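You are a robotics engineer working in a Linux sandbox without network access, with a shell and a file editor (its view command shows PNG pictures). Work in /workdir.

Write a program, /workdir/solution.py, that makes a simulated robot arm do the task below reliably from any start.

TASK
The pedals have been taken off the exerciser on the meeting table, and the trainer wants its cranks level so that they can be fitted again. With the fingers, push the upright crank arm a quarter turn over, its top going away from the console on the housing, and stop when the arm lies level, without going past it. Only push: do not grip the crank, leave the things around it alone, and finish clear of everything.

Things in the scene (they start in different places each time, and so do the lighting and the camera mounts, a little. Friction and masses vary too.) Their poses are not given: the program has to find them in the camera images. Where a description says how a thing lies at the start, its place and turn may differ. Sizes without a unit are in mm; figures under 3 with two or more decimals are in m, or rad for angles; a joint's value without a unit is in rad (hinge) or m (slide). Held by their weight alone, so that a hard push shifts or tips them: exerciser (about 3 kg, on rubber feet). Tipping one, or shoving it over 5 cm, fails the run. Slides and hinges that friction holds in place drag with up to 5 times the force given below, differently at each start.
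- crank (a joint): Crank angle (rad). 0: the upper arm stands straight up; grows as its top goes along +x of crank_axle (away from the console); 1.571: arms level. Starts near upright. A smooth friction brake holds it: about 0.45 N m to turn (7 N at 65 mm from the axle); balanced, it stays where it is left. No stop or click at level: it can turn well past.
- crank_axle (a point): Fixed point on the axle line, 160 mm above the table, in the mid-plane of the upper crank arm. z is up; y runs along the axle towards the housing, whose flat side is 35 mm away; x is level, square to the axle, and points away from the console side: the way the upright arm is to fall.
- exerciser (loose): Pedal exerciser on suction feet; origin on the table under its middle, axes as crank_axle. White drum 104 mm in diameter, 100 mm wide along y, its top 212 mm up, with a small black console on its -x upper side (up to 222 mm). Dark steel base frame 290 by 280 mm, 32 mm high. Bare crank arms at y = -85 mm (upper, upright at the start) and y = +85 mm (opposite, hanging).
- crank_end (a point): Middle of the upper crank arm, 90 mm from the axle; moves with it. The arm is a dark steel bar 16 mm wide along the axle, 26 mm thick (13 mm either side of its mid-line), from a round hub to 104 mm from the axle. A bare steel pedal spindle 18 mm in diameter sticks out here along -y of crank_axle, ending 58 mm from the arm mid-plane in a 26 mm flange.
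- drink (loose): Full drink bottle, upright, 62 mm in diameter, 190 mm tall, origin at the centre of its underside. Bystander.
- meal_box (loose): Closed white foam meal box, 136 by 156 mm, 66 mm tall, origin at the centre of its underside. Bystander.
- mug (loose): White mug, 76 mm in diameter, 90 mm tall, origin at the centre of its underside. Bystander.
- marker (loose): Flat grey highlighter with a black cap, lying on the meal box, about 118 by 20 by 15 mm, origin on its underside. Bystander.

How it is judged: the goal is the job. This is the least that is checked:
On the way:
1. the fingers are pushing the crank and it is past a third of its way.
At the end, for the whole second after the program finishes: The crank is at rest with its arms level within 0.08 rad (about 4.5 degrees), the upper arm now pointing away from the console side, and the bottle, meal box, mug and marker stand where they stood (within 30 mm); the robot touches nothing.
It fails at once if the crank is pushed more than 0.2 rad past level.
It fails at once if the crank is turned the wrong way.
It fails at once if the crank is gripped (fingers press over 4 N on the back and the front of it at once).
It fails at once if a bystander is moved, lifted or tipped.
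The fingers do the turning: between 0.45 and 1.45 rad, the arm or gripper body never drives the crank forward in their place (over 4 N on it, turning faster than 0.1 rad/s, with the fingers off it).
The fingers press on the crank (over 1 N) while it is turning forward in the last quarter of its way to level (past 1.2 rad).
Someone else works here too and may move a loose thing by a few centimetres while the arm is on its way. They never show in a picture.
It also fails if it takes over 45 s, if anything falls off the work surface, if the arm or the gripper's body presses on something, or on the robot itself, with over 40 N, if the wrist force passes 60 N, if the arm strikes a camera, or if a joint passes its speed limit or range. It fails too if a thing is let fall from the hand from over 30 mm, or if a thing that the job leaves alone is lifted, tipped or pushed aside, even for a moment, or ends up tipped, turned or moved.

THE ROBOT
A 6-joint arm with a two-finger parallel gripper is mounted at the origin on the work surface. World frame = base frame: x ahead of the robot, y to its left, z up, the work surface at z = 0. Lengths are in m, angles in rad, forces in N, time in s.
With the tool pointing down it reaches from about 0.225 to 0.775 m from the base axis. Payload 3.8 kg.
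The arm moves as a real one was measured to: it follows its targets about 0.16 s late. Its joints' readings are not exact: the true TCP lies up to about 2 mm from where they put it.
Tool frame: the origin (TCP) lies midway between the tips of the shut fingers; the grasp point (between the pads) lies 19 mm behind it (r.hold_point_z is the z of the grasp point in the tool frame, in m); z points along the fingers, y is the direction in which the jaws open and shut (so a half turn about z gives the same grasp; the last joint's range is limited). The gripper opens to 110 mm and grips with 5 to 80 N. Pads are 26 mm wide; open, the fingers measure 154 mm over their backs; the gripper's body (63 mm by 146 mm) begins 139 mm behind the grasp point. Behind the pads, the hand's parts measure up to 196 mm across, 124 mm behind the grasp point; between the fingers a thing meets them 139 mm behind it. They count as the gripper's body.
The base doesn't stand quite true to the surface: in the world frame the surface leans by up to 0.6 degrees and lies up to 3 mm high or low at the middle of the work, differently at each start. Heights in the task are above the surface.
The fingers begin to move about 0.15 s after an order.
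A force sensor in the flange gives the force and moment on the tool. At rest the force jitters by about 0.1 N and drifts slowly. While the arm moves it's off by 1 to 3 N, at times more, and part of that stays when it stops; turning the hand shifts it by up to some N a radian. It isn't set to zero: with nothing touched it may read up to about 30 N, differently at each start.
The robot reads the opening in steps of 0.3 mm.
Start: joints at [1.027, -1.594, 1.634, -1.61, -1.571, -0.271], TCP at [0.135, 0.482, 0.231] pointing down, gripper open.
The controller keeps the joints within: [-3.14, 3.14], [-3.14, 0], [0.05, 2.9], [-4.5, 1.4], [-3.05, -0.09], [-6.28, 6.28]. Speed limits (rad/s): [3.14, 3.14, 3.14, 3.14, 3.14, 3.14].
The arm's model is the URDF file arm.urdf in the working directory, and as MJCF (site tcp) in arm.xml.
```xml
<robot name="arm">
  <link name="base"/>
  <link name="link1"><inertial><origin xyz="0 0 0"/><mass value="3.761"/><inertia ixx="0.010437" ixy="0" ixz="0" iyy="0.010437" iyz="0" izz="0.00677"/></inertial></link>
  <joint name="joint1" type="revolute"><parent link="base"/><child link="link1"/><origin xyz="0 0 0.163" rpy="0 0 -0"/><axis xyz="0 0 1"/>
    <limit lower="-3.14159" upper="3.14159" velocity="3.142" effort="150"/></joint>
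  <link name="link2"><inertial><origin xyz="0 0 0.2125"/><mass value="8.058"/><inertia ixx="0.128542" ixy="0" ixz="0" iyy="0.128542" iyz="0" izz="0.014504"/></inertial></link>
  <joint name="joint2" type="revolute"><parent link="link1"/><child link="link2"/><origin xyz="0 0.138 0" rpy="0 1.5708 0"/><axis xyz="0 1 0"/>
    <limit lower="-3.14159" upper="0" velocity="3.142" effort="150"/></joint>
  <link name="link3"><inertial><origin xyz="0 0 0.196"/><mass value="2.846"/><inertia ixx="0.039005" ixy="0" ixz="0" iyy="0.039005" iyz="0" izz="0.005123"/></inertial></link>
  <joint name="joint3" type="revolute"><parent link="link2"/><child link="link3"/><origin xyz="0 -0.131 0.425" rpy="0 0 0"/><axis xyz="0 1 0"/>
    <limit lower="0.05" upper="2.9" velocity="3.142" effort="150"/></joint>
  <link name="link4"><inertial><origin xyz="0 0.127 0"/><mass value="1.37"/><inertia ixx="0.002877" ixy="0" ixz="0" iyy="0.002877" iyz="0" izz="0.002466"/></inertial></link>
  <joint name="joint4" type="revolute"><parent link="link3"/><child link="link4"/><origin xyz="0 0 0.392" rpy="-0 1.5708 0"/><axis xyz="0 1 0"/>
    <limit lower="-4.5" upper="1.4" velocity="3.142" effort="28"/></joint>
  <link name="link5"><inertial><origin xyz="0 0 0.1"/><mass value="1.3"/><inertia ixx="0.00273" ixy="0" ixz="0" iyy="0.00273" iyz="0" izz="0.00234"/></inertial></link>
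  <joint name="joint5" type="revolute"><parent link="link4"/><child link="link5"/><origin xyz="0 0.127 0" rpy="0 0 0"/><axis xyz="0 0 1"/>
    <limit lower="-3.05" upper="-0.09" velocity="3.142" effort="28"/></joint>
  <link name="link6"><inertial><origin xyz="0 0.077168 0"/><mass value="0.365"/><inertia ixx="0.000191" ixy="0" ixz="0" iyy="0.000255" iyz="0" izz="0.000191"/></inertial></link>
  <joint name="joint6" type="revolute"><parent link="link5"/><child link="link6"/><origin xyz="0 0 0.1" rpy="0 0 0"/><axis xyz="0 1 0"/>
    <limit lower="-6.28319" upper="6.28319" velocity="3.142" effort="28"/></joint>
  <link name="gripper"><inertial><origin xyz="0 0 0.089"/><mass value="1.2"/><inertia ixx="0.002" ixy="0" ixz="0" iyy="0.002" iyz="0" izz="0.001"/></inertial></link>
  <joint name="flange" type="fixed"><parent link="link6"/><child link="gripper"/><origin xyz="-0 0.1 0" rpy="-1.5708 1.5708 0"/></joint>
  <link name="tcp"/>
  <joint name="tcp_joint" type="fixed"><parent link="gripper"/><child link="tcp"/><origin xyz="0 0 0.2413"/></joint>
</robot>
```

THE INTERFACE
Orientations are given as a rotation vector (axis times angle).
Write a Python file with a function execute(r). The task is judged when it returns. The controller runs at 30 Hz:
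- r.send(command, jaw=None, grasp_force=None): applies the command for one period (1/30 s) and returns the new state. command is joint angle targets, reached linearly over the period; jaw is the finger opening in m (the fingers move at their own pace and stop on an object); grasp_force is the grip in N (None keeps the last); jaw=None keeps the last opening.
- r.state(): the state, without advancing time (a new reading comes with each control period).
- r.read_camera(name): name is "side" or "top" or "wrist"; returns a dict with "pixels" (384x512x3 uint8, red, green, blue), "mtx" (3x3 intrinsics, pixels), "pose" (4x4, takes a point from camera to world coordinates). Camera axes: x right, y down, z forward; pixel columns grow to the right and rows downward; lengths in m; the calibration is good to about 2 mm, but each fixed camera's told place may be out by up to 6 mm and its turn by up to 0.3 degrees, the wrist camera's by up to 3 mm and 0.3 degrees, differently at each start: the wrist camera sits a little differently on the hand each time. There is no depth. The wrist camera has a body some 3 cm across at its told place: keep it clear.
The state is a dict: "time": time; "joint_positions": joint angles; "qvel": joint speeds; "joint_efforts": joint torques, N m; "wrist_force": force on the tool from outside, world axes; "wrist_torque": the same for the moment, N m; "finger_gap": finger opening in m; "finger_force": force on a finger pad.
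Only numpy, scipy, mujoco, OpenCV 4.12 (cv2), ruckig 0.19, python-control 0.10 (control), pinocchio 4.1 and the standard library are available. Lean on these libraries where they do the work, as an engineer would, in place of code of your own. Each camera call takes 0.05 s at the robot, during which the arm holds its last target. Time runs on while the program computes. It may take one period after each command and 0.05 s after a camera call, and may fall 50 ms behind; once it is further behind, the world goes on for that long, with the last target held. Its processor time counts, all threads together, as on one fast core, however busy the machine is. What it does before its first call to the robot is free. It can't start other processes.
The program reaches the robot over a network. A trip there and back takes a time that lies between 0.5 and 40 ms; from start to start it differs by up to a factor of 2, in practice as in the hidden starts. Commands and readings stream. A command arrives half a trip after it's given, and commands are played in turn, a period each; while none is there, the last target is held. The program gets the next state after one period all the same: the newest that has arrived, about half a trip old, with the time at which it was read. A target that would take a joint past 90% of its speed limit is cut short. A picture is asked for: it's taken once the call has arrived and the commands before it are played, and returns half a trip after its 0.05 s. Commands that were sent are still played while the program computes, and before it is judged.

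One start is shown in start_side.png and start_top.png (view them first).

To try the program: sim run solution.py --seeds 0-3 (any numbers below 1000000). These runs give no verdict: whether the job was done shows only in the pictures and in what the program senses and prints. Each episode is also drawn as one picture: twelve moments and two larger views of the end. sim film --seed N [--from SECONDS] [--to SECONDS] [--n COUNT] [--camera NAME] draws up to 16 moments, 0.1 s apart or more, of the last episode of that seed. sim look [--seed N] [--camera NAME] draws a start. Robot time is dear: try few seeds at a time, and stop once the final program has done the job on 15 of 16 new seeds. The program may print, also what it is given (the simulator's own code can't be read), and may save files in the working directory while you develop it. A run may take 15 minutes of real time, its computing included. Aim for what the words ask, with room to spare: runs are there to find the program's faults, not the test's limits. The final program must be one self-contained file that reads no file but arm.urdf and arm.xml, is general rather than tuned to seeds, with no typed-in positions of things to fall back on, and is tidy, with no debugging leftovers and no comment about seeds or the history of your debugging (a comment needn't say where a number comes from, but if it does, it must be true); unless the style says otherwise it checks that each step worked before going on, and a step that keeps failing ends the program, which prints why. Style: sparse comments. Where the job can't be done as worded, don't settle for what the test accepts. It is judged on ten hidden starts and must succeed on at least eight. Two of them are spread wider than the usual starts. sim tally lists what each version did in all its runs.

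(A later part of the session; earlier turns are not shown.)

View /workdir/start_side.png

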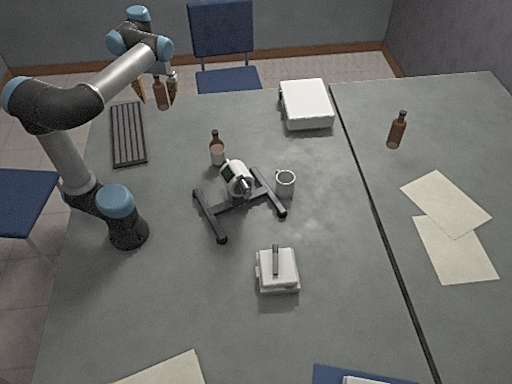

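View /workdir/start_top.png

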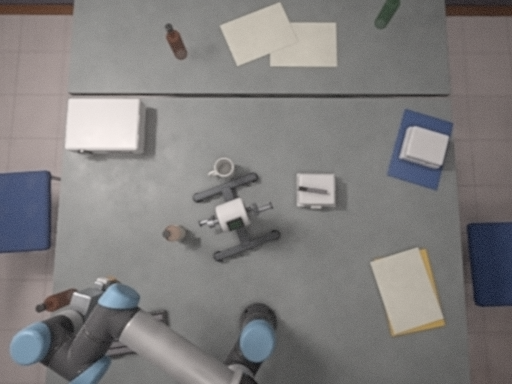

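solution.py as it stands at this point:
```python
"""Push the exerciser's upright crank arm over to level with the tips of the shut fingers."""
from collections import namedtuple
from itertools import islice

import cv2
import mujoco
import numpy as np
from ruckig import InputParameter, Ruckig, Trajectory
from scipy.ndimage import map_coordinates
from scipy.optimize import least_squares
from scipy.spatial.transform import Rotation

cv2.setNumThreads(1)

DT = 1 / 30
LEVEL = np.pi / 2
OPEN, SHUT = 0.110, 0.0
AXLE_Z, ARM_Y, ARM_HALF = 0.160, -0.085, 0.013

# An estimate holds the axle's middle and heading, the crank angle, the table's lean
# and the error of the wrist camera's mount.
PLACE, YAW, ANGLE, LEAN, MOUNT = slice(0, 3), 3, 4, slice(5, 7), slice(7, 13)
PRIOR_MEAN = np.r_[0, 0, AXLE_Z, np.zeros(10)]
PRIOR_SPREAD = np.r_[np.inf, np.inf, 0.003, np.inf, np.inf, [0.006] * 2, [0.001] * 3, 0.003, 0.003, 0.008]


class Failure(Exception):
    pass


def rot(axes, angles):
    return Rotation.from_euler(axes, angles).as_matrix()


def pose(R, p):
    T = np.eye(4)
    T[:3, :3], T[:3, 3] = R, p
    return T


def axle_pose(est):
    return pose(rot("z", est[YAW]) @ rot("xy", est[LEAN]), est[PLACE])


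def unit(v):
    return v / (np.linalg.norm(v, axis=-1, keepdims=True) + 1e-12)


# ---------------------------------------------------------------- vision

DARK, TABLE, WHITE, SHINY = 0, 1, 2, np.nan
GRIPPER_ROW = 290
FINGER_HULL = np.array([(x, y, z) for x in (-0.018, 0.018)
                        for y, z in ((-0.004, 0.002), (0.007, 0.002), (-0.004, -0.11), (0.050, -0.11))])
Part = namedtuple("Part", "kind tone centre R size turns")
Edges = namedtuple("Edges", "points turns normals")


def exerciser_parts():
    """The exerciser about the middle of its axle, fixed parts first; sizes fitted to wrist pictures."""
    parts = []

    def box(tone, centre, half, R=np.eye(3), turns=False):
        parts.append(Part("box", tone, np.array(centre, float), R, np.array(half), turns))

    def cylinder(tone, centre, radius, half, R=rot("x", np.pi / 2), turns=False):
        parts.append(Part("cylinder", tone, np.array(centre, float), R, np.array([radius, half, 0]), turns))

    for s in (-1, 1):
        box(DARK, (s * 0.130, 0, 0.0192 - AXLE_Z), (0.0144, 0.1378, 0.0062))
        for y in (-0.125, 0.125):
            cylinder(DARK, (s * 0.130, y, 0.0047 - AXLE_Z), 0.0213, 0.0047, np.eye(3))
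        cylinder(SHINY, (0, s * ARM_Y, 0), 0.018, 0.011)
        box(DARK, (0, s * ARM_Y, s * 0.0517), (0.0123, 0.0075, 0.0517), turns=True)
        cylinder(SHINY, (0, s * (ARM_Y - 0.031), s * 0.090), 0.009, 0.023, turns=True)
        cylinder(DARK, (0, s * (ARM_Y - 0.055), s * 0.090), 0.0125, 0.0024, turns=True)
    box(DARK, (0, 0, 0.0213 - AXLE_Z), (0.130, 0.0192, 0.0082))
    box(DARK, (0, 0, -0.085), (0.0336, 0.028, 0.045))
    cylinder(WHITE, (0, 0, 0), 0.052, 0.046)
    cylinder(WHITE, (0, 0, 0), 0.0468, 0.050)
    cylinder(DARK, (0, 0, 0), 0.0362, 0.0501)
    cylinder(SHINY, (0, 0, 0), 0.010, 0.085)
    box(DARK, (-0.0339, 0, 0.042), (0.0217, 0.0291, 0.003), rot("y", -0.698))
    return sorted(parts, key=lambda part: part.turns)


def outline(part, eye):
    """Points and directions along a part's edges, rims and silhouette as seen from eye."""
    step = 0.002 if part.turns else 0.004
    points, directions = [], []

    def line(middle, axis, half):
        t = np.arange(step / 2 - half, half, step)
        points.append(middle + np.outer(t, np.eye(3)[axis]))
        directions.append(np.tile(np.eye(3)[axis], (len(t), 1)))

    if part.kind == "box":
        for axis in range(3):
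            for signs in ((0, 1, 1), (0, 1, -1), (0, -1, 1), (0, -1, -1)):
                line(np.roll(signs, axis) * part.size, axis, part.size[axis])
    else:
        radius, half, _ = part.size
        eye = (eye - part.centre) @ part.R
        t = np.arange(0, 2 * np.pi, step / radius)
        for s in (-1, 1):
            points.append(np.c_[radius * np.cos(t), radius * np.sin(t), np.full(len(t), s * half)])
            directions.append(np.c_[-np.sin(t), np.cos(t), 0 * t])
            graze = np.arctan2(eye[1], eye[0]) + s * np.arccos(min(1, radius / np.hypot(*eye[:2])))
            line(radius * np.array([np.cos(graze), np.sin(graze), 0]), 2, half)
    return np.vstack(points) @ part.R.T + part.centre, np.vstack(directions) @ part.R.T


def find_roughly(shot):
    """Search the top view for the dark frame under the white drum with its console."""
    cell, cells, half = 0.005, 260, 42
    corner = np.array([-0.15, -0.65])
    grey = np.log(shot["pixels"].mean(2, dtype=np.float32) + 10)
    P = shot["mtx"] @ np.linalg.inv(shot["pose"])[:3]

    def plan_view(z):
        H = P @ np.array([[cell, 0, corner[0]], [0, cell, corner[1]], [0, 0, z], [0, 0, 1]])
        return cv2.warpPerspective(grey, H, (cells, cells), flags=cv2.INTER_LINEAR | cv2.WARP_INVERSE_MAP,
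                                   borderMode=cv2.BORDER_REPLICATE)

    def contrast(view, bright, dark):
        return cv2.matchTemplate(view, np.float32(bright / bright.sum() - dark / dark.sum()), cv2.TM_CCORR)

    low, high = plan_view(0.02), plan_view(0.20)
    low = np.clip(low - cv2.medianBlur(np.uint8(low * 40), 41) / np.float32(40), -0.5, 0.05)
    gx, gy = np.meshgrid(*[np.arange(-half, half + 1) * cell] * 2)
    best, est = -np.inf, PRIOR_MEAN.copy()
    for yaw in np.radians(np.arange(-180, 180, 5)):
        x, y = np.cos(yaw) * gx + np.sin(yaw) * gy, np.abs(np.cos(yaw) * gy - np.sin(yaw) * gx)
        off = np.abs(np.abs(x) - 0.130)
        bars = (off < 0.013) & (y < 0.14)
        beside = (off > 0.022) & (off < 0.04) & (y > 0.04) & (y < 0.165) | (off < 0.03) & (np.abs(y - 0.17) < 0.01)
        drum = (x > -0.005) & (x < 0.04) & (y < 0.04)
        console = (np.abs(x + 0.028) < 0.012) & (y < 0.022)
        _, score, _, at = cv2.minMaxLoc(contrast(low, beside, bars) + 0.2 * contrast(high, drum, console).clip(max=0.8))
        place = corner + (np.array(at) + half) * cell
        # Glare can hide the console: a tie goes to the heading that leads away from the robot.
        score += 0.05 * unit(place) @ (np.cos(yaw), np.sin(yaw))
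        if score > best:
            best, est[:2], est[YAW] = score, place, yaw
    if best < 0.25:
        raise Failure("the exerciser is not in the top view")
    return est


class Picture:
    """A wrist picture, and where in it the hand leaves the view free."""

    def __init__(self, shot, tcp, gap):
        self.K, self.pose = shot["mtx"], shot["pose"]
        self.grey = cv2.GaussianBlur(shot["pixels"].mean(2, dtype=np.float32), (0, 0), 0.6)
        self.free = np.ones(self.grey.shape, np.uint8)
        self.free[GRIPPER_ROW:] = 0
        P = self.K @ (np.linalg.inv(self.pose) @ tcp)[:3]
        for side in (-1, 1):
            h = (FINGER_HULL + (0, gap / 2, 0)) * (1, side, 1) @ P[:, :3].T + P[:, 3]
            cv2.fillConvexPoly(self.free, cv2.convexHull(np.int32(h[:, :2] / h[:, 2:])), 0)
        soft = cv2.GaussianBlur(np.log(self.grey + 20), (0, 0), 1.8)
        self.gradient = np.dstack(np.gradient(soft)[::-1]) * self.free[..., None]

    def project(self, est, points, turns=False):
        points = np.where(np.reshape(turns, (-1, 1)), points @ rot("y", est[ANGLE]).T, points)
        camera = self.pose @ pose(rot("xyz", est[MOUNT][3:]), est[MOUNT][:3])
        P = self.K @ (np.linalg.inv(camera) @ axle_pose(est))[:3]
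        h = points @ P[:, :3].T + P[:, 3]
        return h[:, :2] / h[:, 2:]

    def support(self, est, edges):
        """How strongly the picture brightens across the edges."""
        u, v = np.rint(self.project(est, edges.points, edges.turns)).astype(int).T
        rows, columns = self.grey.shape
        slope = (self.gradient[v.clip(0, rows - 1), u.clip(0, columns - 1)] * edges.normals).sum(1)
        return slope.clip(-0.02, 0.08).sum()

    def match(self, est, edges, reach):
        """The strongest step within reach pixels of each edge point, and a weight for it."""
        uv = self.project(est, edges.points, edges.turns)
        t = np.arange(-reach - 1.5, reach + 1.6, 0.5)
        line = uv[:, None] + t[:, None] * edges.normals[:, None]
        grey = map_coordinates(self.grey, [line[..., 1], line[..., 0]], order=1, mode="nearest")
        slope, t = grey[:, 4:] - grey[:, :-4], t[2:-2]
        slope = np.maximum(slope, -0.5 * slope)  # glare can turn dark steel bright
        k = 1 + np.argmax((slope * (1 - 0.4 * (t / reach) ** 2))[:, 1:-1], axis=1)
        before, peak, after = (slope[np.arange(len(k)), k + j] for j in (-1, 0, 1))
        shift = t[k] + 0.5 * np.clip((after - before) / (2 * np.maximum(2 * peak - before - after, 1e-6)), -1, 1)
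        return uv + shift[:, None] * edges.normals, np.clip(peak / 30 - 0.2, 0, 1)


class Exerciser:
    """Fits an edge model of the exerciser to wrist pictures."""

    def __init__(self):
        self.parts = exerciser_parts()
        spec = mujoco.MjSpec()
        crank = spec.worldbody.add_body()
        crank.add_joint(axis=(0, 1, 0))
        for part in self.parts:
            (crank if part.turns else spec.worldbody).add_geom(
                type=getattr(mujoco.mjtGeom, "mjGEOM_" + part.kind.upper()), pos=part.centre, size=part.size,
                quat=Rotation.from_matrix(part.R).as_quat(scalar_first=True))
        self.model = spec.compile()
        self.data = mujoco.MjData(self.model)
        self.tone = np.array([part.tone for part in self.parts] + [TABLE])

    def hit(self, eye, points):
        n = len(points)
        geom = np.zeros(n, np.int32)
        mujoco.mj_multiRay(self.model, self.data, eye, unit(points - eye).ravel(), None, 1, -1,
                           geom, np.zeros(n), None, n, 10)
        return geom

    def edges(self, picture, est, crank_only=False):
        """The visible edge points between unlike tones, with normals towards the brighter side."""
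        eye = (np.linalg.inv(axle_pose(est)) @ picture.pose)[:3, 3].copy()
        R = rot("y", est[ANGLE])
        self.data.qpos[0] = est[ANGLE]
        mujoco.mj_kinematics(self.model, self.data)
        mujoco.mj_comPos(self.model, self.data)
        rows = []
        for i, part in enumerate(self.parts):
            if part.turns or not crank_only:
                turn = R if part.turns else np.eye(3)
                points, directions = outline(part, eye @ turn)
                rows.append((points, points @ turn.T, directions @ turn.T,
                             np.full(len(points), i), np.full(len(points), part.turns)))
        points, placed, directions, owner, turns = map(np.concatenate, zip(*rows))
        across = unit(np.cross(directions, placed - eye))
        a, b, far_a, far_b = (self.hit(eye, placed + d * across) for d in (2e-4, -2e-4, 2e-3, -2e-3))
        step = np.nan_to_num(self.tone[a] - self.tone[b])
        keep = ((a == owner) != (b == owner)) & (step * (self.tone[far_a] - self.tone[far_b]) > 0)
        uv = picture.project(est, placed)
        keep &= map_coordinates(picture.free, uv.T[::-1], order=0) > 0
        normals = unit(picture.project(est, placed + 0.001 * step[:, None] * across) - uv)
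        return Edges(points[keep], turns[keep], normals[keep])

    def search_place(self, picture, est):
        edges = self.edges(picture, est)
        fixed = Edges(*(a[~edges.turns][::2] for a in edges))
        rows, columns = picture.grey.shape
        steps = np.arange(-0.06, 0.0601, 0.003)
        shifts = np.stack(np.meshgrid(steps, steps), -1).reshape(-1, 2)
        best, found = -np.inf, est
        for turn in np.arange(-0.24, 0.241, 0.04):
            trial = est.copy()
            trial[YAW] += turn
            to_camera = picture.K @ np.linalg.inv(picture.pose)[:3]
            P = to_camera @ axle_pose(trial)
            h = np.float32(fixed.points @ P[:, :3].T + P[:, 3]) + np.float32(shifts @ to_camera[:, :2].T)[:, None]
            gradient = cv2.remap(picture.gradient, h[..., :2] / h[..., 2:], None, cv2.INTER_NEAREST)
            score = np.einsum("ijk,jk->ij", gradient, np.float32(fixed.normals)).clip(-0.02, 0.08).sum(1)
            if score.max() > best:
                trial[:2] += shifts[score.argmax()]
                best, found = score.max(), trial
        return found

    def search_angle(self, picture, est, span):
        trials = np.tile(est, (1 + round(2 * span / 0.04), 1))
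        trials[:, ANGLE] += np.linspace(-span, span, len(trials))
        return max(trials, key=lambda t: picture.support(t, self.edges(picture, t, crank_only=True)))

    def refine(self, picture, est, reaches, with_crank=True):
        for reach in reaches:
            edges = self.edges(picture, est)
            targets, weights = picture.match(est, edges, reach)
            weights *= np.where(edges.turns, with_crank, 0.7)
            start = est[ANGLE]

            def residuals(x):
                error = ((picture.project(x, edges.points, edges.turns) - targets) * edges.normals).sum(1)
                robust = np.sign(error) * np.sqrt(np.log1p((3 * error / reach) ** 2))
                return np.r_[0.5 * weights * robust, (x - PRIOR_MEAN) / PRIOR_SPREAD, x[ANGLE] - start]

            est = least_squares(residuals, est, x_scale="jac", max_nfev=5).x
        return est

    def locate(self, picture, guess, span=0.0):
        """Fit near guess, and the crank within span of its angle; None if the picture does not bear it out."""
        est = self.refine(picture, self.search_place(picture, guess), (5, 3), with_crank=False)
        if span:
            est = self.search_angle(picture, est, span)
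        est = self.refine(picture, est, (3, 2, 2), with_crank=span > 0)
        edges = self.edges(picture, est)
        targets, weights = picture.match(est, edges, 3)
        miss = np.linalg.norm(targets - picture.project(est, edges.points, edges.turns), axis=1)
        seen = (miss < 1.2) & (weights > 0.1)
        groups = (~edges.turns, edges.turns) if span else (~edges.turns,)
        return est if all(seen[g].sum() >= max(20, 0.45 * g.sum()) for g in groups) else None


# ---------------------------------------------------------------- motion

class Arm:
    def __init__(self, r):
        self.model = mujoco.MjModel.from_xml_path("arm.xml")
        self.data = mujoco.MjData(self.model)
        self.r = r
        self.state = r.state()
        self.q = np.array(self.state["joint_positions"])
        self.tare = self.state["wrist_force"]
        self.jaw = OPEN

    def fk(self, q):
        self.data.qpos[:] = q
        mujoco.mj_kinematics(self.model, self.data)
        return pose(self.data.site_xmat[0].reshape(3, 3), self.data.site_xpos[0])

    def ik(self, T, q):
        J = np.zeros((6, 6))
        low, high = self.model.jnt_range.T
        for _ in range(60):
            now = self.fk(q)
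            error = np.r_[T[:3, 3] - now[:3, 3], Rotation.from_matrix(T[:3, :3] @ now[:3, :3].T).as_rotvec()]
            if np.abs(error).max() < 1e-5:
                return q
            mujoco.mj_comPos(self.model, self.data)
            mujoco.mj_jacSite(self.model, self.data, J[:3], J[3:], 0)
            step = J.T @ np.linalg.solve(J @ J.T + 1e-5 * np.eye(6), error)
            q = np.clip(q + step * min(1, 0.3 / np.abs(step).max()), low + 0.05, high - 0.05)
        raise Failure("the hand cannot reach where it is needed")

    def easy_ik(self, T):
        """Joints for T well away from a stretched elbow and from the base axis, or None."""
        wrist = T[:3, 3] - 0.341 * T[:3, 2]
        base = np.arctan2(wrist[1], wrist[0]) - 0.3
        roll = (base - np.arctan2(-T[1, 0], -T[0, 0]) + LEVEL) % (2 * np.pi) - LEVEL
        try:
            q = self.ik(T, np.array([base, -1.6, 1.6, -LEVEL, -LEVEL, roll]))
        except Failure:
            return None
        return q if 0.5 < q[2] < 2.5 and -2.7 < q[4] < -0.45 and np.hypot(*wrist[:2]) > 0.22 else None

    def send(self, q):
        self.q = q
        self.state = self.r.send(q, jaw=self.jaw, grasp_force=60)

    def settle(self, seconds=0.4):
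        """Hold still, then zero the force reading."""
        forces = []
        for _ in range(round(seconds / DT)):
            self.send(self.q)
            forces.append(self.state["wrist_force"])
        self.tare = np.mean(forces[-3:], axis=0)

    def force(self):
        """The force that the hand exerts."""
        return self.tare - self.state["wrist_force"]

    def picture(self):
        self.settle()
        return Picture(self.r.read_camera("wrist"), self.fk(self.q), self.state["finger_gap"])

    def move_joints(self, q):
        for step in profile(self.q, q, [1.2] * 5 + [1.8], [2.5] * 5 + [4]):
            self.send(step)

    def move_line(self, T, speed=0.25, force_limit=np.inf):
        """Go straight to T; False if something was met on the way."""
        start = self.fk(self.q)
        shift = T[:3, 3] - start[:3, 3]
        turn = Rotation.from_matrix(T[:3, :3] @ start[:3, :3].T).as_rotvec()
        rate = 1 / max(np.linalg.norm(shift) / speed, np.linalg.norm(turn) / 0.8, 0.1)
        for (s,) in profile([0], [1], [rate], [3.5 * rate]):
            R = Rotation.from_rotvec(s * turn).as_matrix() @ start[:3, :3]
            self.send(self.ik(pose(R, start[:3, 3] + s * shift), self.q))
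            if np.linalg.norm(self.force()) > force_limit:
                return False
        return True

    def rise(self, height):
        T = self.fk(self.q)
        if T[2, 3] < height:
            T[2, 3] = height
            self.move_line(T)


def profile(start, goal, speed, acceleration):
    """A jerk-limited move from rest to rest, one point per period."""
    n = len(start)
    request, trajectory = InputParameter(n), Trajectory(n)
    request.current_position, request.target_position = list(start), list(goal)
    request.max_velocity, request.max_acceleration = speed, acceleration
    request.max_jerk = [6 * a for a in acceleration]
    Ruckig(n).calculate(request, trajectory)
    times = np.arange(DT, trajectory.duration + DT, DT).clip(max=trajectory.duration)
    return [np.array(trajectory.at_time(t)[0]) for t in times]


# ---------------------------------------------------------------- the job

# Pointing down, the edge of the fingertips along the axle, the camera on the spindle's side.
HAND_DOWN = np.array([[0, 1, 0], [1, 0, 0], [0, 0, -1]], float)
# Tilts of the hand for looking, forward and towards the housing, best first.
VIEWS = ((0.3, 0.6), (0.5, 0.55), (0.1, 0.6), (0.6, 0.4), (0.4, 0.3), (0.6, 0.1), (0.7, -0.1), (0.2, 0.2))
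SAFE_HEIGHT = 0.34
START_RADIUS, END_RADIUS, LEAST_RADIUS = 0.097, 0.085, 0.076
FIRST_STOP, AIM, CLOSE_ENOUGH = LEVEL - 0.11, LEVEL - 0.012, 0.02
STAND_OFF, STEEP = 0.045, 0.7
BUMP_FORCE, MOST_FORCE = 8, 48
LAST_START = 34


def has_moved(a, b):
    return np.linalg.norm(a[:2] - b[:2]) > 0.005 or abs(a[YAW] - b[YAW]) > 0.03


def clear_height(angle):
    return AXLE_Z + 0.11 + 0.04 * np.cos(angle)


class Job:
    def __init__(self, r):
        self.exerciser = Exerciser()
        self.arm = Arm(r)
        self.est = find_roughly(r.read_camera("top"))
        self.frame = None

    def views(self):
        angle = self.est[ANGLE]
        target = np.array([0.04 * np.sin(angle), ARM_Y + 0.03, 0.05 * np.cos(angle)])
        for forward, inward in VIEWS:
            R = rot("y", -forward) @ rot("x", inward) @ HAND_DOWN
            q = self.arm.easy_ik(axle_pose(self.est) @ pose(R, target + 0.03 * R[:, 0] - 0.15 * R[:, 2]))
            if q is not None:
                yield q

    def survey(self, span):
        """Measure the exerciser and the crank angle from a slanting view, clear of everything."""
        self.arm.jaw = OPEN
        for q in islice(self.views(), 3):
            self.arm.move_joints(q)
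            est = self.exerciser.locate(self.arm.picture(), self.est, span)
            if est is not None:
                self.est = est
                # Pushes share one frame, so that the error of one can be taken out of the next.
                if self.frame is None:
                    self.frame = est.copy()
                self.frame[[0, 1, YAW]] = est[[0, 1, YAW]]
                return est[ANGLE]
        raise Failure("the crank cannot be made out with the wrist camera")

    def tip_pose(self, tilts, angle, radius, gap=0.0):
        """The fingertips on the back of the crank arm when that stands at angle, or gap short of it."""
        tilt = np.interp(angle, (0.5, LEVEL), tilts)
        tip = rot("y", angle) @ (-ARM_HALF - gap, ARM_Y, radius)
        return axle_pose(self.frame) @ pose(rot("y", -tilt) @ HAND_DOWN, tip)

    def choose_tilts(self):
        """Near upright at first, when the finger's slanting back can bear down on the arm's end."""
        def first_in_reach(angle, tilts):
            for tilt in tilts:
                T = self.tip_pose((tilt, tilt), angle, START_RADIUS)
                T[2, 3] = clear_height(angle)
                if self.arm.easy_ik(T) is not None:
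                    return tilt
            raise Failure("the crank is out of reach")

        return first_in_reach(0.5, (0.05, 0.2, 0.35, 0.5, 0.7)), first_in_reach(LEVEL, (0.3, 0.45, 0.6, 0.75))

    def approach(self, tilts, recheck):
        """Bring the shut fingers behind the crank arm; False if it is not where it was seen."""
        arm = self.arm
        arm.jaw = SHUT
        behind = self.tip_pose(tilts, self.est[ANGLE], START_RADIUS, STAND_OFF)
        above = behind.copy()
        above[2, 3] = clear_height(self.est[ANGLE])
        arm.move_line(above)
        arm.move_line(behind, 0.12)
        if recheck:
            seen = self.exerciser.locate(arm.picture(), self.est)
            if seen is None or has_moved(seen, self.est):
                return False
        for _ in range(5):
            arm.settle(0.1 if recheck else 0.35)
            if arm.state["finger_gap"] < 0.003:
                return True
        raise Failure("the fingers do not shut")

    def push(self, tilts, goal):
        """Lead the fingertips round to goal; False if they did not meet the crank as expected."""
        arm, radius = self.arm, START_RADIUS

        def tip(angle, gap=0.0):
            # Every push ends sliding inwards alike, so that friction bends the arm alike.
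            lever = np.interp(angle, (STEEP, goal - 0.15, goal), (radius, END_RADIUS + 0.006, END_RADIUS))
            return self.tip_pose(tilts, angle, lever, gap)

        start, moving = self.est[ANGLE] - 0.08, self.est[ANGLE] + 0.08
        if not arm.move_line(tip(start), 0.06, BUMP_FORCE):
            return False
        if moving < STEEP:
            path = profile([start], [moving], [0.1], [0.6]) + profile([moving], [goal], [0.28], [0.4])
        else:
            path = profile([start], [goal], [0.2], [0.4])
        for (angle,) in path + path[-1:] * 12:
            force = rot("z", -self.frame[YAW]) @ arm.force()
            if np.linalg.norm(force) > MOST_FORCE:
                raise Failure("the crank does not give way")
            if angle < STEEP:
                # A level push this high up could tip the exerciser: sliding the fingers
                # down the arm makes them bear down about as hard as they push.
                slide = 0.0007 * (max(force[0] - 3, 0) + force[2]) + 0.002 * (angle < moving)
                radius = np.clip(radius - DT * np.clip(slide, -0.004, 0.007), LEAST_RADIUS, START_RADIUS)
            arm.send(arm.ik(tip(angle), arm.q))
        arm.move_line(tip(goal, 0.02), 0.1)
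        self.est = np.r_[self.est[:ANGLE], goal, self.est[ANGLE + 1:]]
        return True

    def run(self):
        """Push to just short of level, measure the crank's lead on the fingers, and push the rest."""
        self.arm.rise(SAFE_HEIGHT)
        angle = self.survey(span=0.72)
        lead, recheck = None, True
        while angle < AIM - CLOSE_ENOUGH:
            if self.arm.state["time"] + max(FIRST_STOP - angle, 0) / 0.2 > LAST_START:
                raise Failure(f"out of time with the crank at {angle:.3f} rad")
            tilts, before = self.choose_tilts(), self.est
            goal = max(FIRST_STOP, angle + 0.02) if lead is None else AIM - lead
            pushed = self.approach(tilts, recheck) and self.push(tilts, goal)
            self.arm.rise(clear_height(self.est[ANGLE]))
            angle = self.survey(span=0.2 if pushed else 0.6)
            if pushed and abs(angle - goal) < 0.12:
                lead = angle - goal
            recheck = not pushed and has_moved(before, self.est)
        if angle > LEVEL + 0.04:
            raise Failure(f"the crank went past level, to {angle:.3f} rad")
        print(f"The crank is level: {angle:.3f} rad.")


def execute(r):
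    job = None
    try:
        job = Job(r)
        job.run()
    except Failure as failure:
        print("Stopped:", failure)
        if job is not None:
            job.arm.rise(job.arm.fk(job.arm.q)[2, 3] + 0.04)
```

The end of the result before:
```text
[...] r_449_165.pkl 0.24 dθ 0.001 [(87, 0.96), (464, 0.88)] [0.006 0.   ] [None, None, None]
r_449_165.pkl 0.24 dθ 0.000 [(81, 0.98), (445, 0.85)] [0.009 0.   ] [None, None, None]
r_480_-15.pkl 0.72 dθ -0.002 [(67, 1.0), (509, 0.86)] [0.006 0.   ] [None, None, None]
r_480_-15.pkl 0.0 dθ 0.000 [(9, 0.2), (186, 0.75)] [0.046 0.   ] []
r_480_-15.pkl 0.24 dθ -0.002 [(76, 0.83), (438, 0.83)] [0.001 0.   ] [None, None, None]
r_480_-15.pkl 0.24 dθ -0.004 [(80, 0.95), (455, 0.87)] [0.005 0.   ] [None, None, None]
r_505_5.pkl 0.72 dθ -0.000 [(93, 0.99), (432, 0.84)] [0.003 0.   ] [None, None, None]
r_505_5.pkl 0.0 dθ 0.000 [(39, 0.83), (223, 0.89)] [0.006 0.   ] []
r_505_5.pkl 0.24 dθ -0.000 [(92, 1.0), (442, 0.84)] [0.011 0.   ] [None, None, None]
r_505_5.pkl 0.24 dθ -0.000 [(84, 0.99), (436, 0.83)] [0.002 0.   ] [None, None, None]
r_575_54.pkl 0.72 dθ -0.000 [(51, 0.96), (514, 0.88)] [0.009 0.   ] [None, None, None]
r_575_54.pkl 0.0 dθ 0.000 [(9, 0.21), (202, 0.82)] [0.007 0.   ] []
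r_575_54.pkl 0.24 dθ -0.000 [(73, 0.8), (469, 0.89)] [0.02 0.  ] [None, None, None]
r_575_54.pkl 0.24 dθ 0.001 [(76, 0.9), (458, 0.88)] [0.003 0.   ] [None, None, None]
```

```bash
cd /workdir; python - <<'E'
s=open('solution.py').read()
def rep(a,b):
    global s
    assert s.count(a)==1,a
    s=s.replace(a,b)
rep('''            est = self.exerciser.locate(self.arm.picture(), self.est, span)
''','''            picture = self.arm.picture()
            est = self.exerciser.locate(picture, self.est, span)
            if est is None:
                est = self.exerciser.locate(picture, with_angle(self.est, 0.6), 1.3)
''')
rep("np.r_[self.est[:ANGLE], goal, self.est[ANGLE + 1:]]","with_angle(self.est, goal)")
rep("def unit(v):",'''def with_angle(est, angle):
    est = est.copy()
    est[ANGLE] = angle
    return est


def unit(v):''')
rep('''        trials = np.tile(est, (1 + round(2 * span / 0.04), 1))
        trials[:, ANGLE] += np.linspace(-span, span, len(trials))
''','''        trials = [with_angle(est, est[ANGLE] + turn) for turn in np.arange(-span, span + 0.01, 0.04)]
''')
open('solution.py','w').write(s)
E
cat > inject.py <<'E'

_survey=Job.survey
def _s(self,span):
    first=self.frame is None
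    a=_survey(self,span)
    if first:
        d=rot('z',self.est[YAW])@(0.025,-0.018,0); self.est=self.est.copy(); self.est[:3]+=d; self.frame[:3]+=d; self.est[YAW]+=.08; self.frame[YAW]+=.08
    return a
Job.survey=_s
E
cat solution.py inject.py devlog.py > run2.py; sim run run2.py --seeds 3; cat solution.py devlog.py > run1.py; sim run run1.py --seeds 128,142,136,10
```

```text
seed 3: ran (37.36 s, 1.73 s of it while the program computed)
  peaks (forces smoothed over 0.04 s; joint_speed as a share of its limit): {'wrist_N': 21.43, 'joint_speed': 0.38}
  printed:
    t 4.5 [ 0.4826 -0.01    0.1578 -0.1957 -0.2448] [(67, 1.0), (508, 0.86)]
    t 7.4 [ 0.4863 -0.0099  0.1601 -0.1941 -0.2448] [(7, 0.17), (176, 0.89)]
    t 10.2 [ 0.483  -0.0099  0.1579 -0.1958 -0.2458] [(44, 1.0), (512, 0.87)]
    t 13.2 [ 0.4844 -0.0107  0.1591 -0.195  -0.2458] [(23, 0.52), (195, 0.78)]
      push (0.05, 0.3) goal 1.461 maxF 20.9 torque 1.03
    t 26.8 [ 0.4831 -0.0095  0.1579 -0.195   1.429 ] [(76, 0.84), (446, 0.84)]
      push (0.05, 0.3) goal 1.591 maxF 14.8 torque 1.00
    t 36.1 [ 0.4831 -0.0094  0.1581 -0.1953  1.5582] [(80, 0.95), (458, 0.87)]
    The crank is level: 1.558 rad.
    data/r_480_-15.pkl
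seed 3 drawn, picture: /workdir/pics/film_16_3.png
1 run
seed 128: ran (31.12 s, 1.0 s of it while the program computed)
  peaks (forces smoothed over 0.04 s; joint_speed as a share of its limit): {'wrist_N': 20.0, 'joint_speed': 0.38}
  printed:
    t 4.0 [ 0.6691 -0.0432  0.1568 -0.5005 -0.2503] [(50, 1.0), (525, 0.9)]
    t 7.0 [ 0.668  -0.0448  0.1592 -0.5048 -0.2503] [(19, 0.4), (227, 0.89)]
      push (0.05, 0.3) goal 1.461 maxF 21.0 torque 1.00
    t 20.7 [ 0.6693 -0.043   0.1567 -0.5015  1.4411] [(88, 0.97), (459, 0.87)]
      push (0.05, 0.3) goal 1.579 maxF 14.2 torque 0.99
    t 29.8 [ 0.6693 -0.0431  0.1567 -0.5021  1.5589] [(81, 0.96), (456, 0.87)]
    The crank is level: 1.559 rad.
    data/r_670_-40.pkl
seed 142: ran (29.72 s, 0.96 s of it while the program computed)
  peaks (forces smoothed over 0.04 s; joint_speed as a share of its limit): {'wrist_N': 14.88, 'joint_speed': 0.39}
  printed:
    t 4.0 [ 0.5248 -0.0363  0.1585  0.8958  0.1673] [(121, 0.88), (416, 0.85)]
    t 6.8 [ 0.5257 -0.0346  0.1601  0.8929  0.1673] [(28, 0.8), (147, 0.78)]
      push (0.05, 0.3) goal 1.461 maxF 15.4 torque 1.04
    t 19.2 [ 0.5247 -0.0358  0.1591  0.8961  1.4405] [(100, 0.84), (459, 0.84)]
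      push (0.05, 0.3) goal 1.579 maxF 14.7 torque 0.96
    t 28.4 [ 0.5247 -0.0359  0.159   0.8943  1.5579] [(115, 0.83), (447, 0.81)]
    The crank is level: 1.558 rad.
    data/r_525_-35.pkl
seed 136: ran (29.27 s, 0.97 s of it while the program computed)
  peaks (forces smoothed over 0.04 s; joint_speed as a share of its limit): {'wrist_N': 9.67, 'joint_speed': 0.38}
  printed:
    t 4.3 [ 0.5461 -0.112   0.1576 -0.2526  0.2033] [(72, 0.99), (404, 0.81)]
    t 7.0 [ 0.5461 -0.1135  0.1588 -0.2545  0.2033] [(34, 0.92), (166, 0.85)]
      push (0.05, 0.3) goal 1.461 maxF 10.6 torque 0.75
    t 19.0 [ 0.5462 -0.1118  0.1577 -0.2525  1.4558] [(83, 0.9), (421, 0.79)]
      push (0.05, 0.3) goal 1.564 maxF 9.3 torque 0.66
    t 28.0 [ 0.5463 -0.1118  0.1576 -0.252   1.5572] [(77, 0.92), (424, 0.81)]
    The crank is level: 1.557 rad.
    data/r_550_-104.pkl
seed 10: ran (30.2 s, 1.01 s of it while the program computed)
  peaks (forces smoothed over 0.04 s; joint_speed as a share of its limit): {'wrist_N': 14.91, 'joint_speed': 0.38}
  printed:
    t 4.1 [ 0.679  -0.0848  0.1599 -0.4181  0.0095] [(38, 0.86), (441, 0.84)]
    t 6.9 [ 0.6783 -0.0857  0.1598 -0.4193  0.0095] [(27, 0.79), (160, 0.77)]
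      push (0.05, 0.3) goal 1.461 maxF 14.6 torque 0.95
    t 19.6 [ 0.6787 -0.0848  0.1599 -0.4185  1.4246] [(90, 1.0), (412, 0.78)]
      push (0.05, 0.3) goal 1.595 maxF 15.0 torque 1.03
    t 28.9 [ 0.6787 -0.0847  0.1598 -0.418   1.5559] [(84, 0.99), (405, 0.77)]
    The crank is level: 1.556 rad.
    data/r_675_-84.pkl
seed 10 drawn, picture: /workdir/pics/film_20_10.png
seed 128 drawn, picture: /workdir/pics/film_20_128.png
seed 136 drawn, picture: /workdir/pics/film_20_136.png
seed 142 drawn, picture: /workdir/pics/film_20_142.png
4 run
```

View /workdir/pics/film_20_142.png

```bash
cd /workdir; sim film --seed 128 --from 7 --to 28 --n 16 --camera wrist; sed -n '/- the job/,$p' solution.py
```

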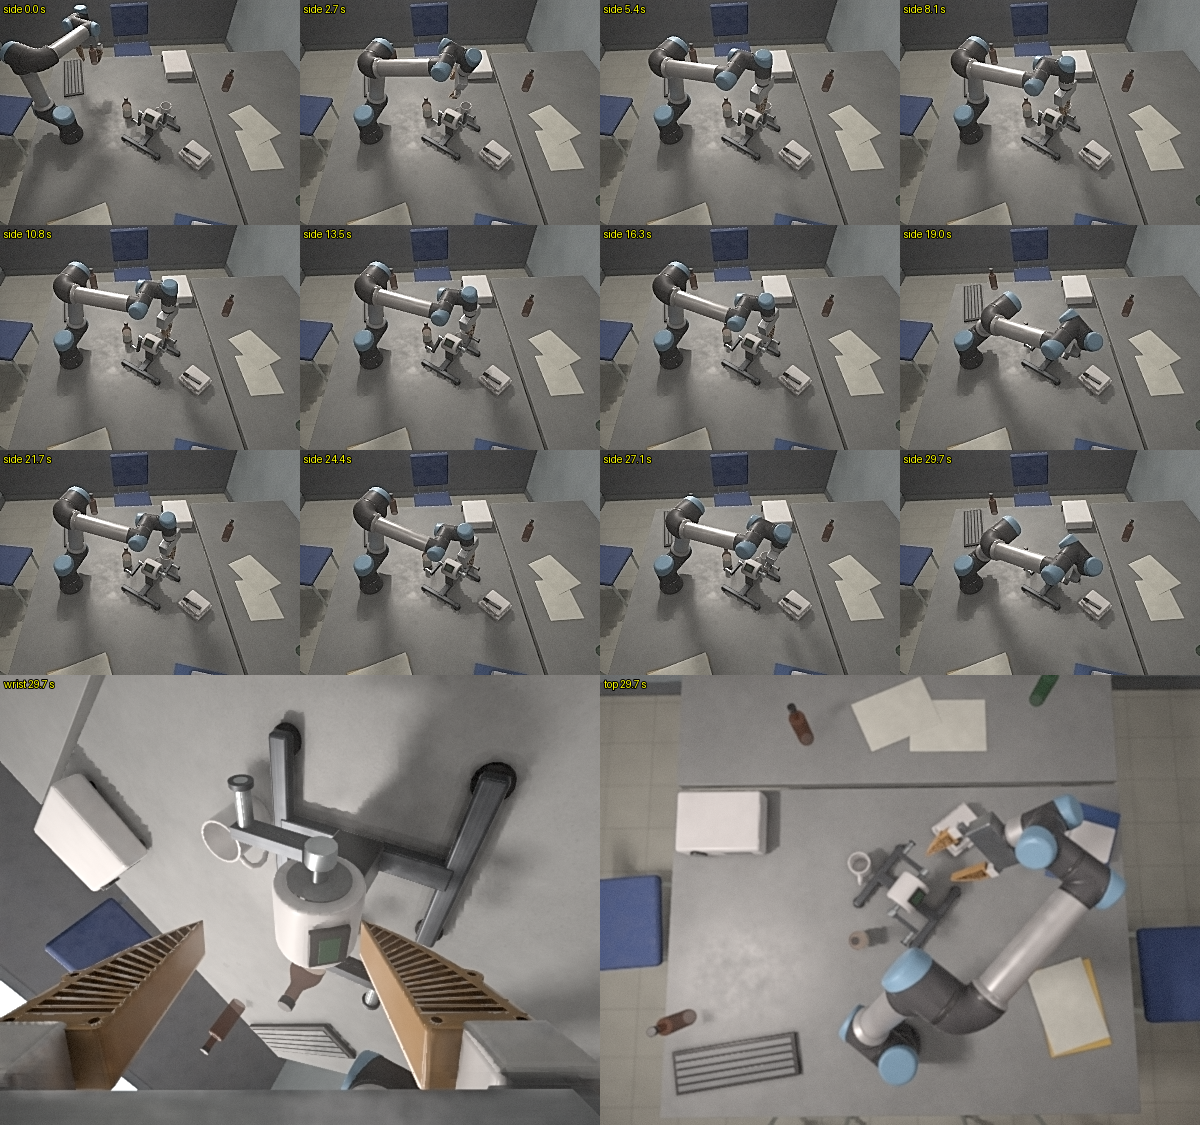

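```text
picture: /workdir/pics/part_0_128.png
# ---------------------------------------------------------------- the job

# Pointing down, the edge of the fingertips along the axle, the camera on the spindle's side.
HAND_DOWN = np.array([[0, 1, 0], [1, 0, 0], [0, 0, -1]], float)
# Tilts of the hand for looking, forward and towards the housing, best first.
VIEWS = ((0.3, 0.6), (0.5, 0.55), (0.1, 0.6), (0.6, 0.4), (0.4, 0.3), (0.6, 0.1), (0.7, -0.1), (0.2, 0.2))
SAFE_HEIGHT = 0.34
START_RADIUS, END_RADIUS, LEAST_RADIUS = 0.097, 0.085, 0.076
FIRST_STOP, AIM, CLOSE_ENOUGH = LEVEL - 0.11, LEVEL - 0.012, 0.02
STAND_OFF, STEEP = 0.045, 0.7
BUMP_FORCE, MOST_FORCE = 8, 48
LAST_START = 34


def has_moved(a, b):
    return np.linalg.norm(a[:2] - b[:2]) > 0.005 or abs(a[YAW] - b[YAW]) > 0.03


def clear_height(angle):
    return AXLE_Z + 0.11 + 0.04 * np.cos(angle)


class Job:
    def __init__(self, r):
        self.exerciser = Exerciser()
        self.arm = Arm(r)
        self.est = find_roughly(r.read_camera("top"))
        self.frame = None

    def views(self):
        angle = self.est[ANGLE]
        target = np.array([0.04 * np.sin(angle), ARM_Y + 0.03, 0.05 * np.cos(angle)])
        for forward, inward in VIEWS:
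            R = rot("y", -forward) @ rot("x", inward) @ HAND_DOWN
            q = self.arm.easy_ik(axle_pose(self.est) @ pose(R, target + 0.03 * R[:, 0] - 0.15 * R[:, 2]))
            if q is not None:
                yield q

    def survey(self, span):
        """Measure the exerciser and the crank angle from a slanting view, clear of everything."""
        self.arm.jaw = OPEN
        for q in islice(self.views(), 3):
            self.arm.move_joints(q)
            picture = self.arm.picture()
            est = self.exerciser.locate(picture, self.est, span)
            if est is None:
                est = self.exerciser.locate(picture, with_angle(self.est, 0.6), 1.3)
            if est is not None:
                self.est = est
                # Pushes share one frame, so that the error of one can be taken out of the next.
                if self.frame is None:
                    self.frame = est.copy()
                self.frame[[0, 1, YAW]] = est[[0, 1, YAW]]
                return est[ANGLE]
        raise Failure("the crank cannot be made out with the wrist camera")

    def tip_pose(self, tilts, angle, radius, gap=0.0):
        """The fingertips on the back of the crank arm when that stands at angle, or gap short of it."""
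        tilt = np.interp(angle, (0.5, LEVEL), tilts)
        tip = rot("y", angle) @ (-ARM_HALF - gap, ARM_Y, radius)
        return axle_pose(self.frame) @ pose(rot("y", -tilt) @ HAND_DOWN, tip)

    def choose_tilts(self):
        """Near upright at first, when the finger's slanting back can bear down on the arm's end."""
        def first_in_reach(angle, tilts):
            for tilt in tilts:
                T = self.tip_pose((tilt, tilt), angle, START_RADIUS)
                T[2, 3] = clear_height(angle)
                if self.arm.easy_ik(T) is not None:
                    return tilt
            raise Failure("the crank is out of reach")

        return first_in_reach(0.5, (0.05, 0.2, 0.35, 0.5, 0.7)), first_in_reach(LEVEL, (0.3, 0.45, 0.6, 0.75))

    def approach(self, tilts, recheck):
        """Bring the shut fingers behind the crank arm; False if it is not where it was seen."""
        arm = self.arm
        arm.jaw = SHUT
        behind = self.tip_pose(tilts, self.est[ANGLE], START_RADIUS, STAND_OFF)
        above = behind.copy()
        above[2, 3] = clear_height(self.est[ANGLE])
        arm.move_line(above)
        arm.move_line(behind, 0.12)
        if recheck:
            seen = self.exerciser.locate(arm.picture(), self.est)
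            if seen is None or has_moved(seen, self.est):
                return False
        for _ in range(5):
            arm.settle(0.1 if recheck else 0.35)
            if arm.state["finger_gap"] < 0.003:
                return True
        raise Failure("the fingers do not shut")

    def push(self, tilts, goal):
        """Lead the fingertips round to goal; False if they did not meet the crank as expected."""
        arm, radius = self.arm, START_RADIUS

        def tip(angle, gap=0.0):
            # Every push ends sliding inwards alike, so that friction bends the arm alike.
            lever = np.interp(angle, (STEEP, goal - 0.15, goal), (radius, END_RADIUS + 0.006, END_RADIUS))
            return self.tip_pose(tilts, angle, lever, gap)

        start, moving = self.est[ANGLE] - 0.08, self.est[ANGLE] + 0.08
        if not arm.move_line(tip(start), 0.06, BUMP_FORCE):
            return False
        if moving < STEEP:
            path = profile([start], [moving], [0.1], [0.6]) + profile([moving], [goal], [0.28], [0.4])
        else:
            path = profile([start], [goal], [0.2], [0.4])
        for (angle,) in path + path[-1:] * 12:
            force = rot("z", -self.frame[YAW]) @ arm.force()
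            if np.linalg.norm(force) > MOST_FORCE:
                raise Failure("the crank does not give way")
            if angle < STEEP:
                # A level push this high up could tip the exerciser: sliding the fingers
                # down the arm makes them bear down about as hard as they push.
                slide = 0.0007 * (max(force[0] - 3, 0) + force[2]) + 0.002 * (angle < moving)
                radius = np.clip(radius - DT * np.clip(slide, -0.004, 0.007), LEAST_RADIUS, START_RADIUS)
            arm.send(arm.ik(tip(angle), arm.q))
        arm.move_line(tip(goal, 0.02), 0.1)
        self.est = with_angle(self.est, goal)
        return True

    def run(self):
        """Push to just short of level, measure the crank's lead on the fingers, and push the rest."""
        self.arm.rise(SAFE_HEIGHT)
        angle = self.survey(span=0.72)
        lead, recheck = None, True
        while angle < AIM - CLOSE_ENOUGH:
            if self.arm.state["time"] + max(FIRST_STOP - angle, 0) / 0.2 > LAST_START:
                raise Failure(f"out of time with the crank at {angle:.3f} rad")
            tilts, before = self.choose_tilts(), self.est
            goal = max(FIRST_STOP, angle + 0.02) if lead is None else AIM - lead
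            pushed = self.approach(tilts, recheck) and self.push(tilts, goal)
            self.arm.rise(clear_height(self.est[ANGLE]))
            angle = self.survey(span=0.2 if pushed else 0.6)
            if pushed and abs(angle - goal) < 0.12:
                lead = angle - goal
            recheck = not pushed and has_moved(before, self.est)
        if angle > LEVEL + 0.04:
            raise Failure(f"the crank went past level, to {angle:.3f} rad")
        print(f"The crank is level: {angle:.3f} rad.")


def execute(r):
    job = None
    try:
        job = Job(r)
        job.run()
    except Failure as failure:
        print("Stopped:", failure)
        if job is not None:
            job.arm.rise(job.arm.fk(job.arm.q)[2, 3] + 0.04)
```

View /workdir/pics/part_0_128.png

```bash
cd /workdir; python - <<'E'
s=open('solution.py').read()
def rep(a,b):
    global s
    assert s.count(a)==1,a
    s=s.replace(a,b)
rep("job.arm.rise(job.arm.fk(job.arm.q)[2, 3] + 0.04)","job.arm.rise(clear_height(job.est[ANGLE]))")
rep("LAST_START = 34","LATEST_LAST_PUSH = 34")
rep("> LAST_START","> LATEST_LAST_PUSH")
open('solution.py','w').write(s)
E
sim run solution.py --seeds 2000-2007
```

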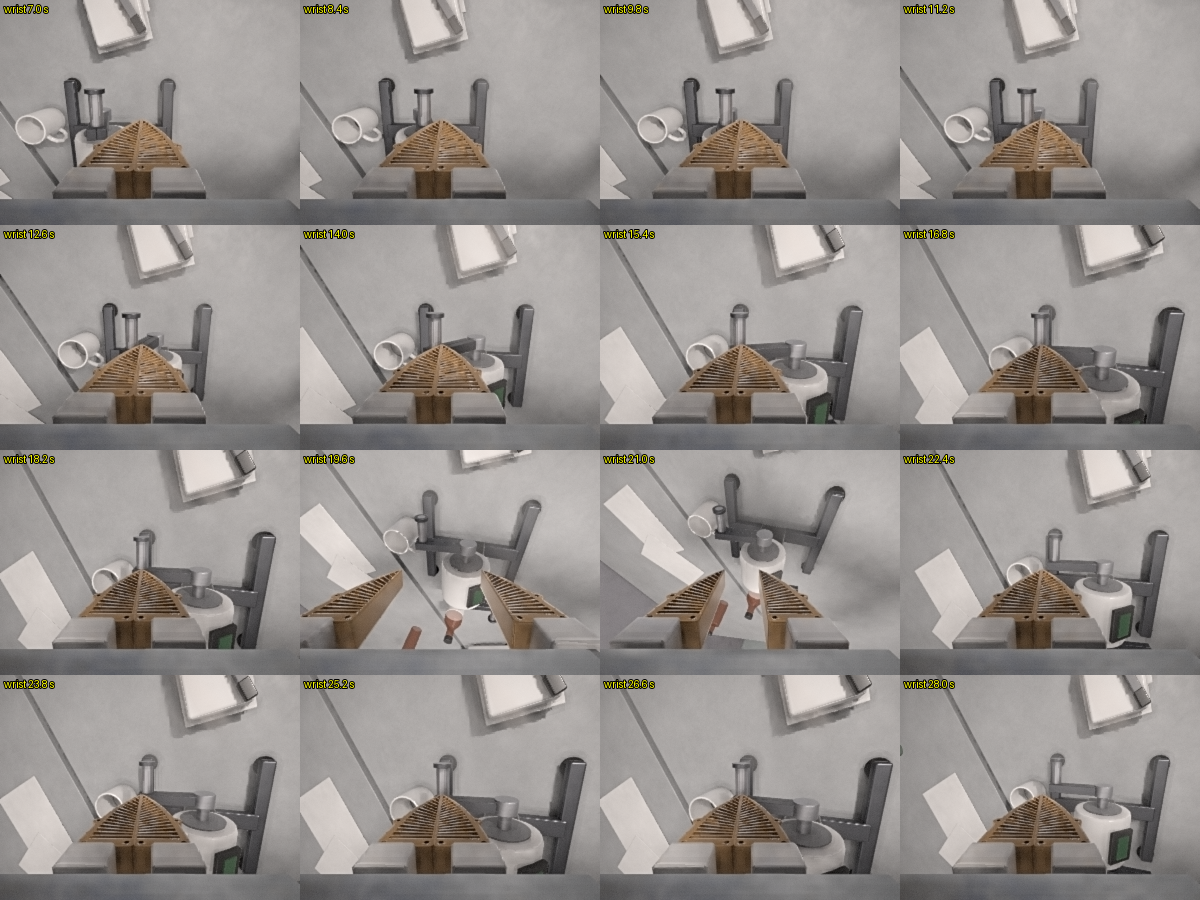

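```text
seed 2000: ran (29.5 s, 0.97 s of it while the program computed)
  peaks (forces smoothed over 0.04 s; joint_speed as a share of its limit): {'wrist_N': 10.02, 'joint_speed': 0.38}
  printed:
    The crank is level: 1.563 rad.
seed 2001: ran (36.21 s, 1.38 s of it while the program computed)
  peaks (forces smoothed over 0.04 s; joint_speed as a share of its limit): {'wrist_N': 17.26, 'joint_speed': 0.38}
  printed:
    The crank is level: 1.567 rad.
seed 2002: ran (29.57 s, 0.96 s of it while the program computed)
  peaks (forces smoothed over 0.04 s; joint_speed as a share of its limit): {'wrist_N': 15.13, 'joint_speed': 0.38}
  printed:
    The crank is level: 1.563 rad.
seed 2003: ran (34.17 s, 1.24 s of it while the program computed)
  peaks (forces smoothed over 0.04 s; joint_speed as a share of its limit): {'wrist_N': 11.66, 'joint_speed': 0.38}
  printed:
    The crank is level: 1.557 rad.
seed 2004: ran (29.93 s, 0.89 s of it while the program computed)
  peaks (forces smoothed over 0.04 s; joint_speed as a share of its limit): {'wrist_N': 14.71, 'joint_speed': 0.38}
  printed:
    The crank is level: 1.554 rad.
seed 2005: ran (31.11 s, 1.04 s of it while the program computed)
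  peaks (forces smoothed over 0.04 s; joint_speed as a share of its limit): {'wrist_N': 23.25, 'joint_speed': 0.38}
  printed:
    The crank is level: 1.562 rad.
seed 2006: ran (30.8 s, 1.24 s of it while the program computed)
  peaks (forces smoothed over 0.04 s; joint_speed as a share of its limit): {'wrist_N': 12.43, 'joint_speed': 0.38}
  printed:
    The crank is level: 1.562 rad.
seed 2007: ran (30.43 s, 1.26 s of it while the program computed)
  peaks (forces smoothed over 0.04 s; joint_speed as a share of its limit): {'wrist_N': 10.09, 'joint_speed': 0.38}
  printed:
    The crank is level: 1.563 rad.
seed 2000 drawn, picture: /workdir/pics/film_28_2000.png
seed 2001 drawn, picture: /workdir/pics/film_28_2001.png
seed 2002 drawn, picture: /workdir/pics/film_28_2002.png
seed 2003 drawn, picture: /workdir/pics/film_28_2003.png
seed 2004 drawn, picture: /workdir/pics/film_28_2004.png
seed 2005 drawn, picture: /workdir/pics/film_28_2005.png
seed 2006 drawn, picture: /workdir/pics/film_28_2006.png
seed 2007 drawn, picture: /workdir/pics/film_28_2007.png
8 run
```

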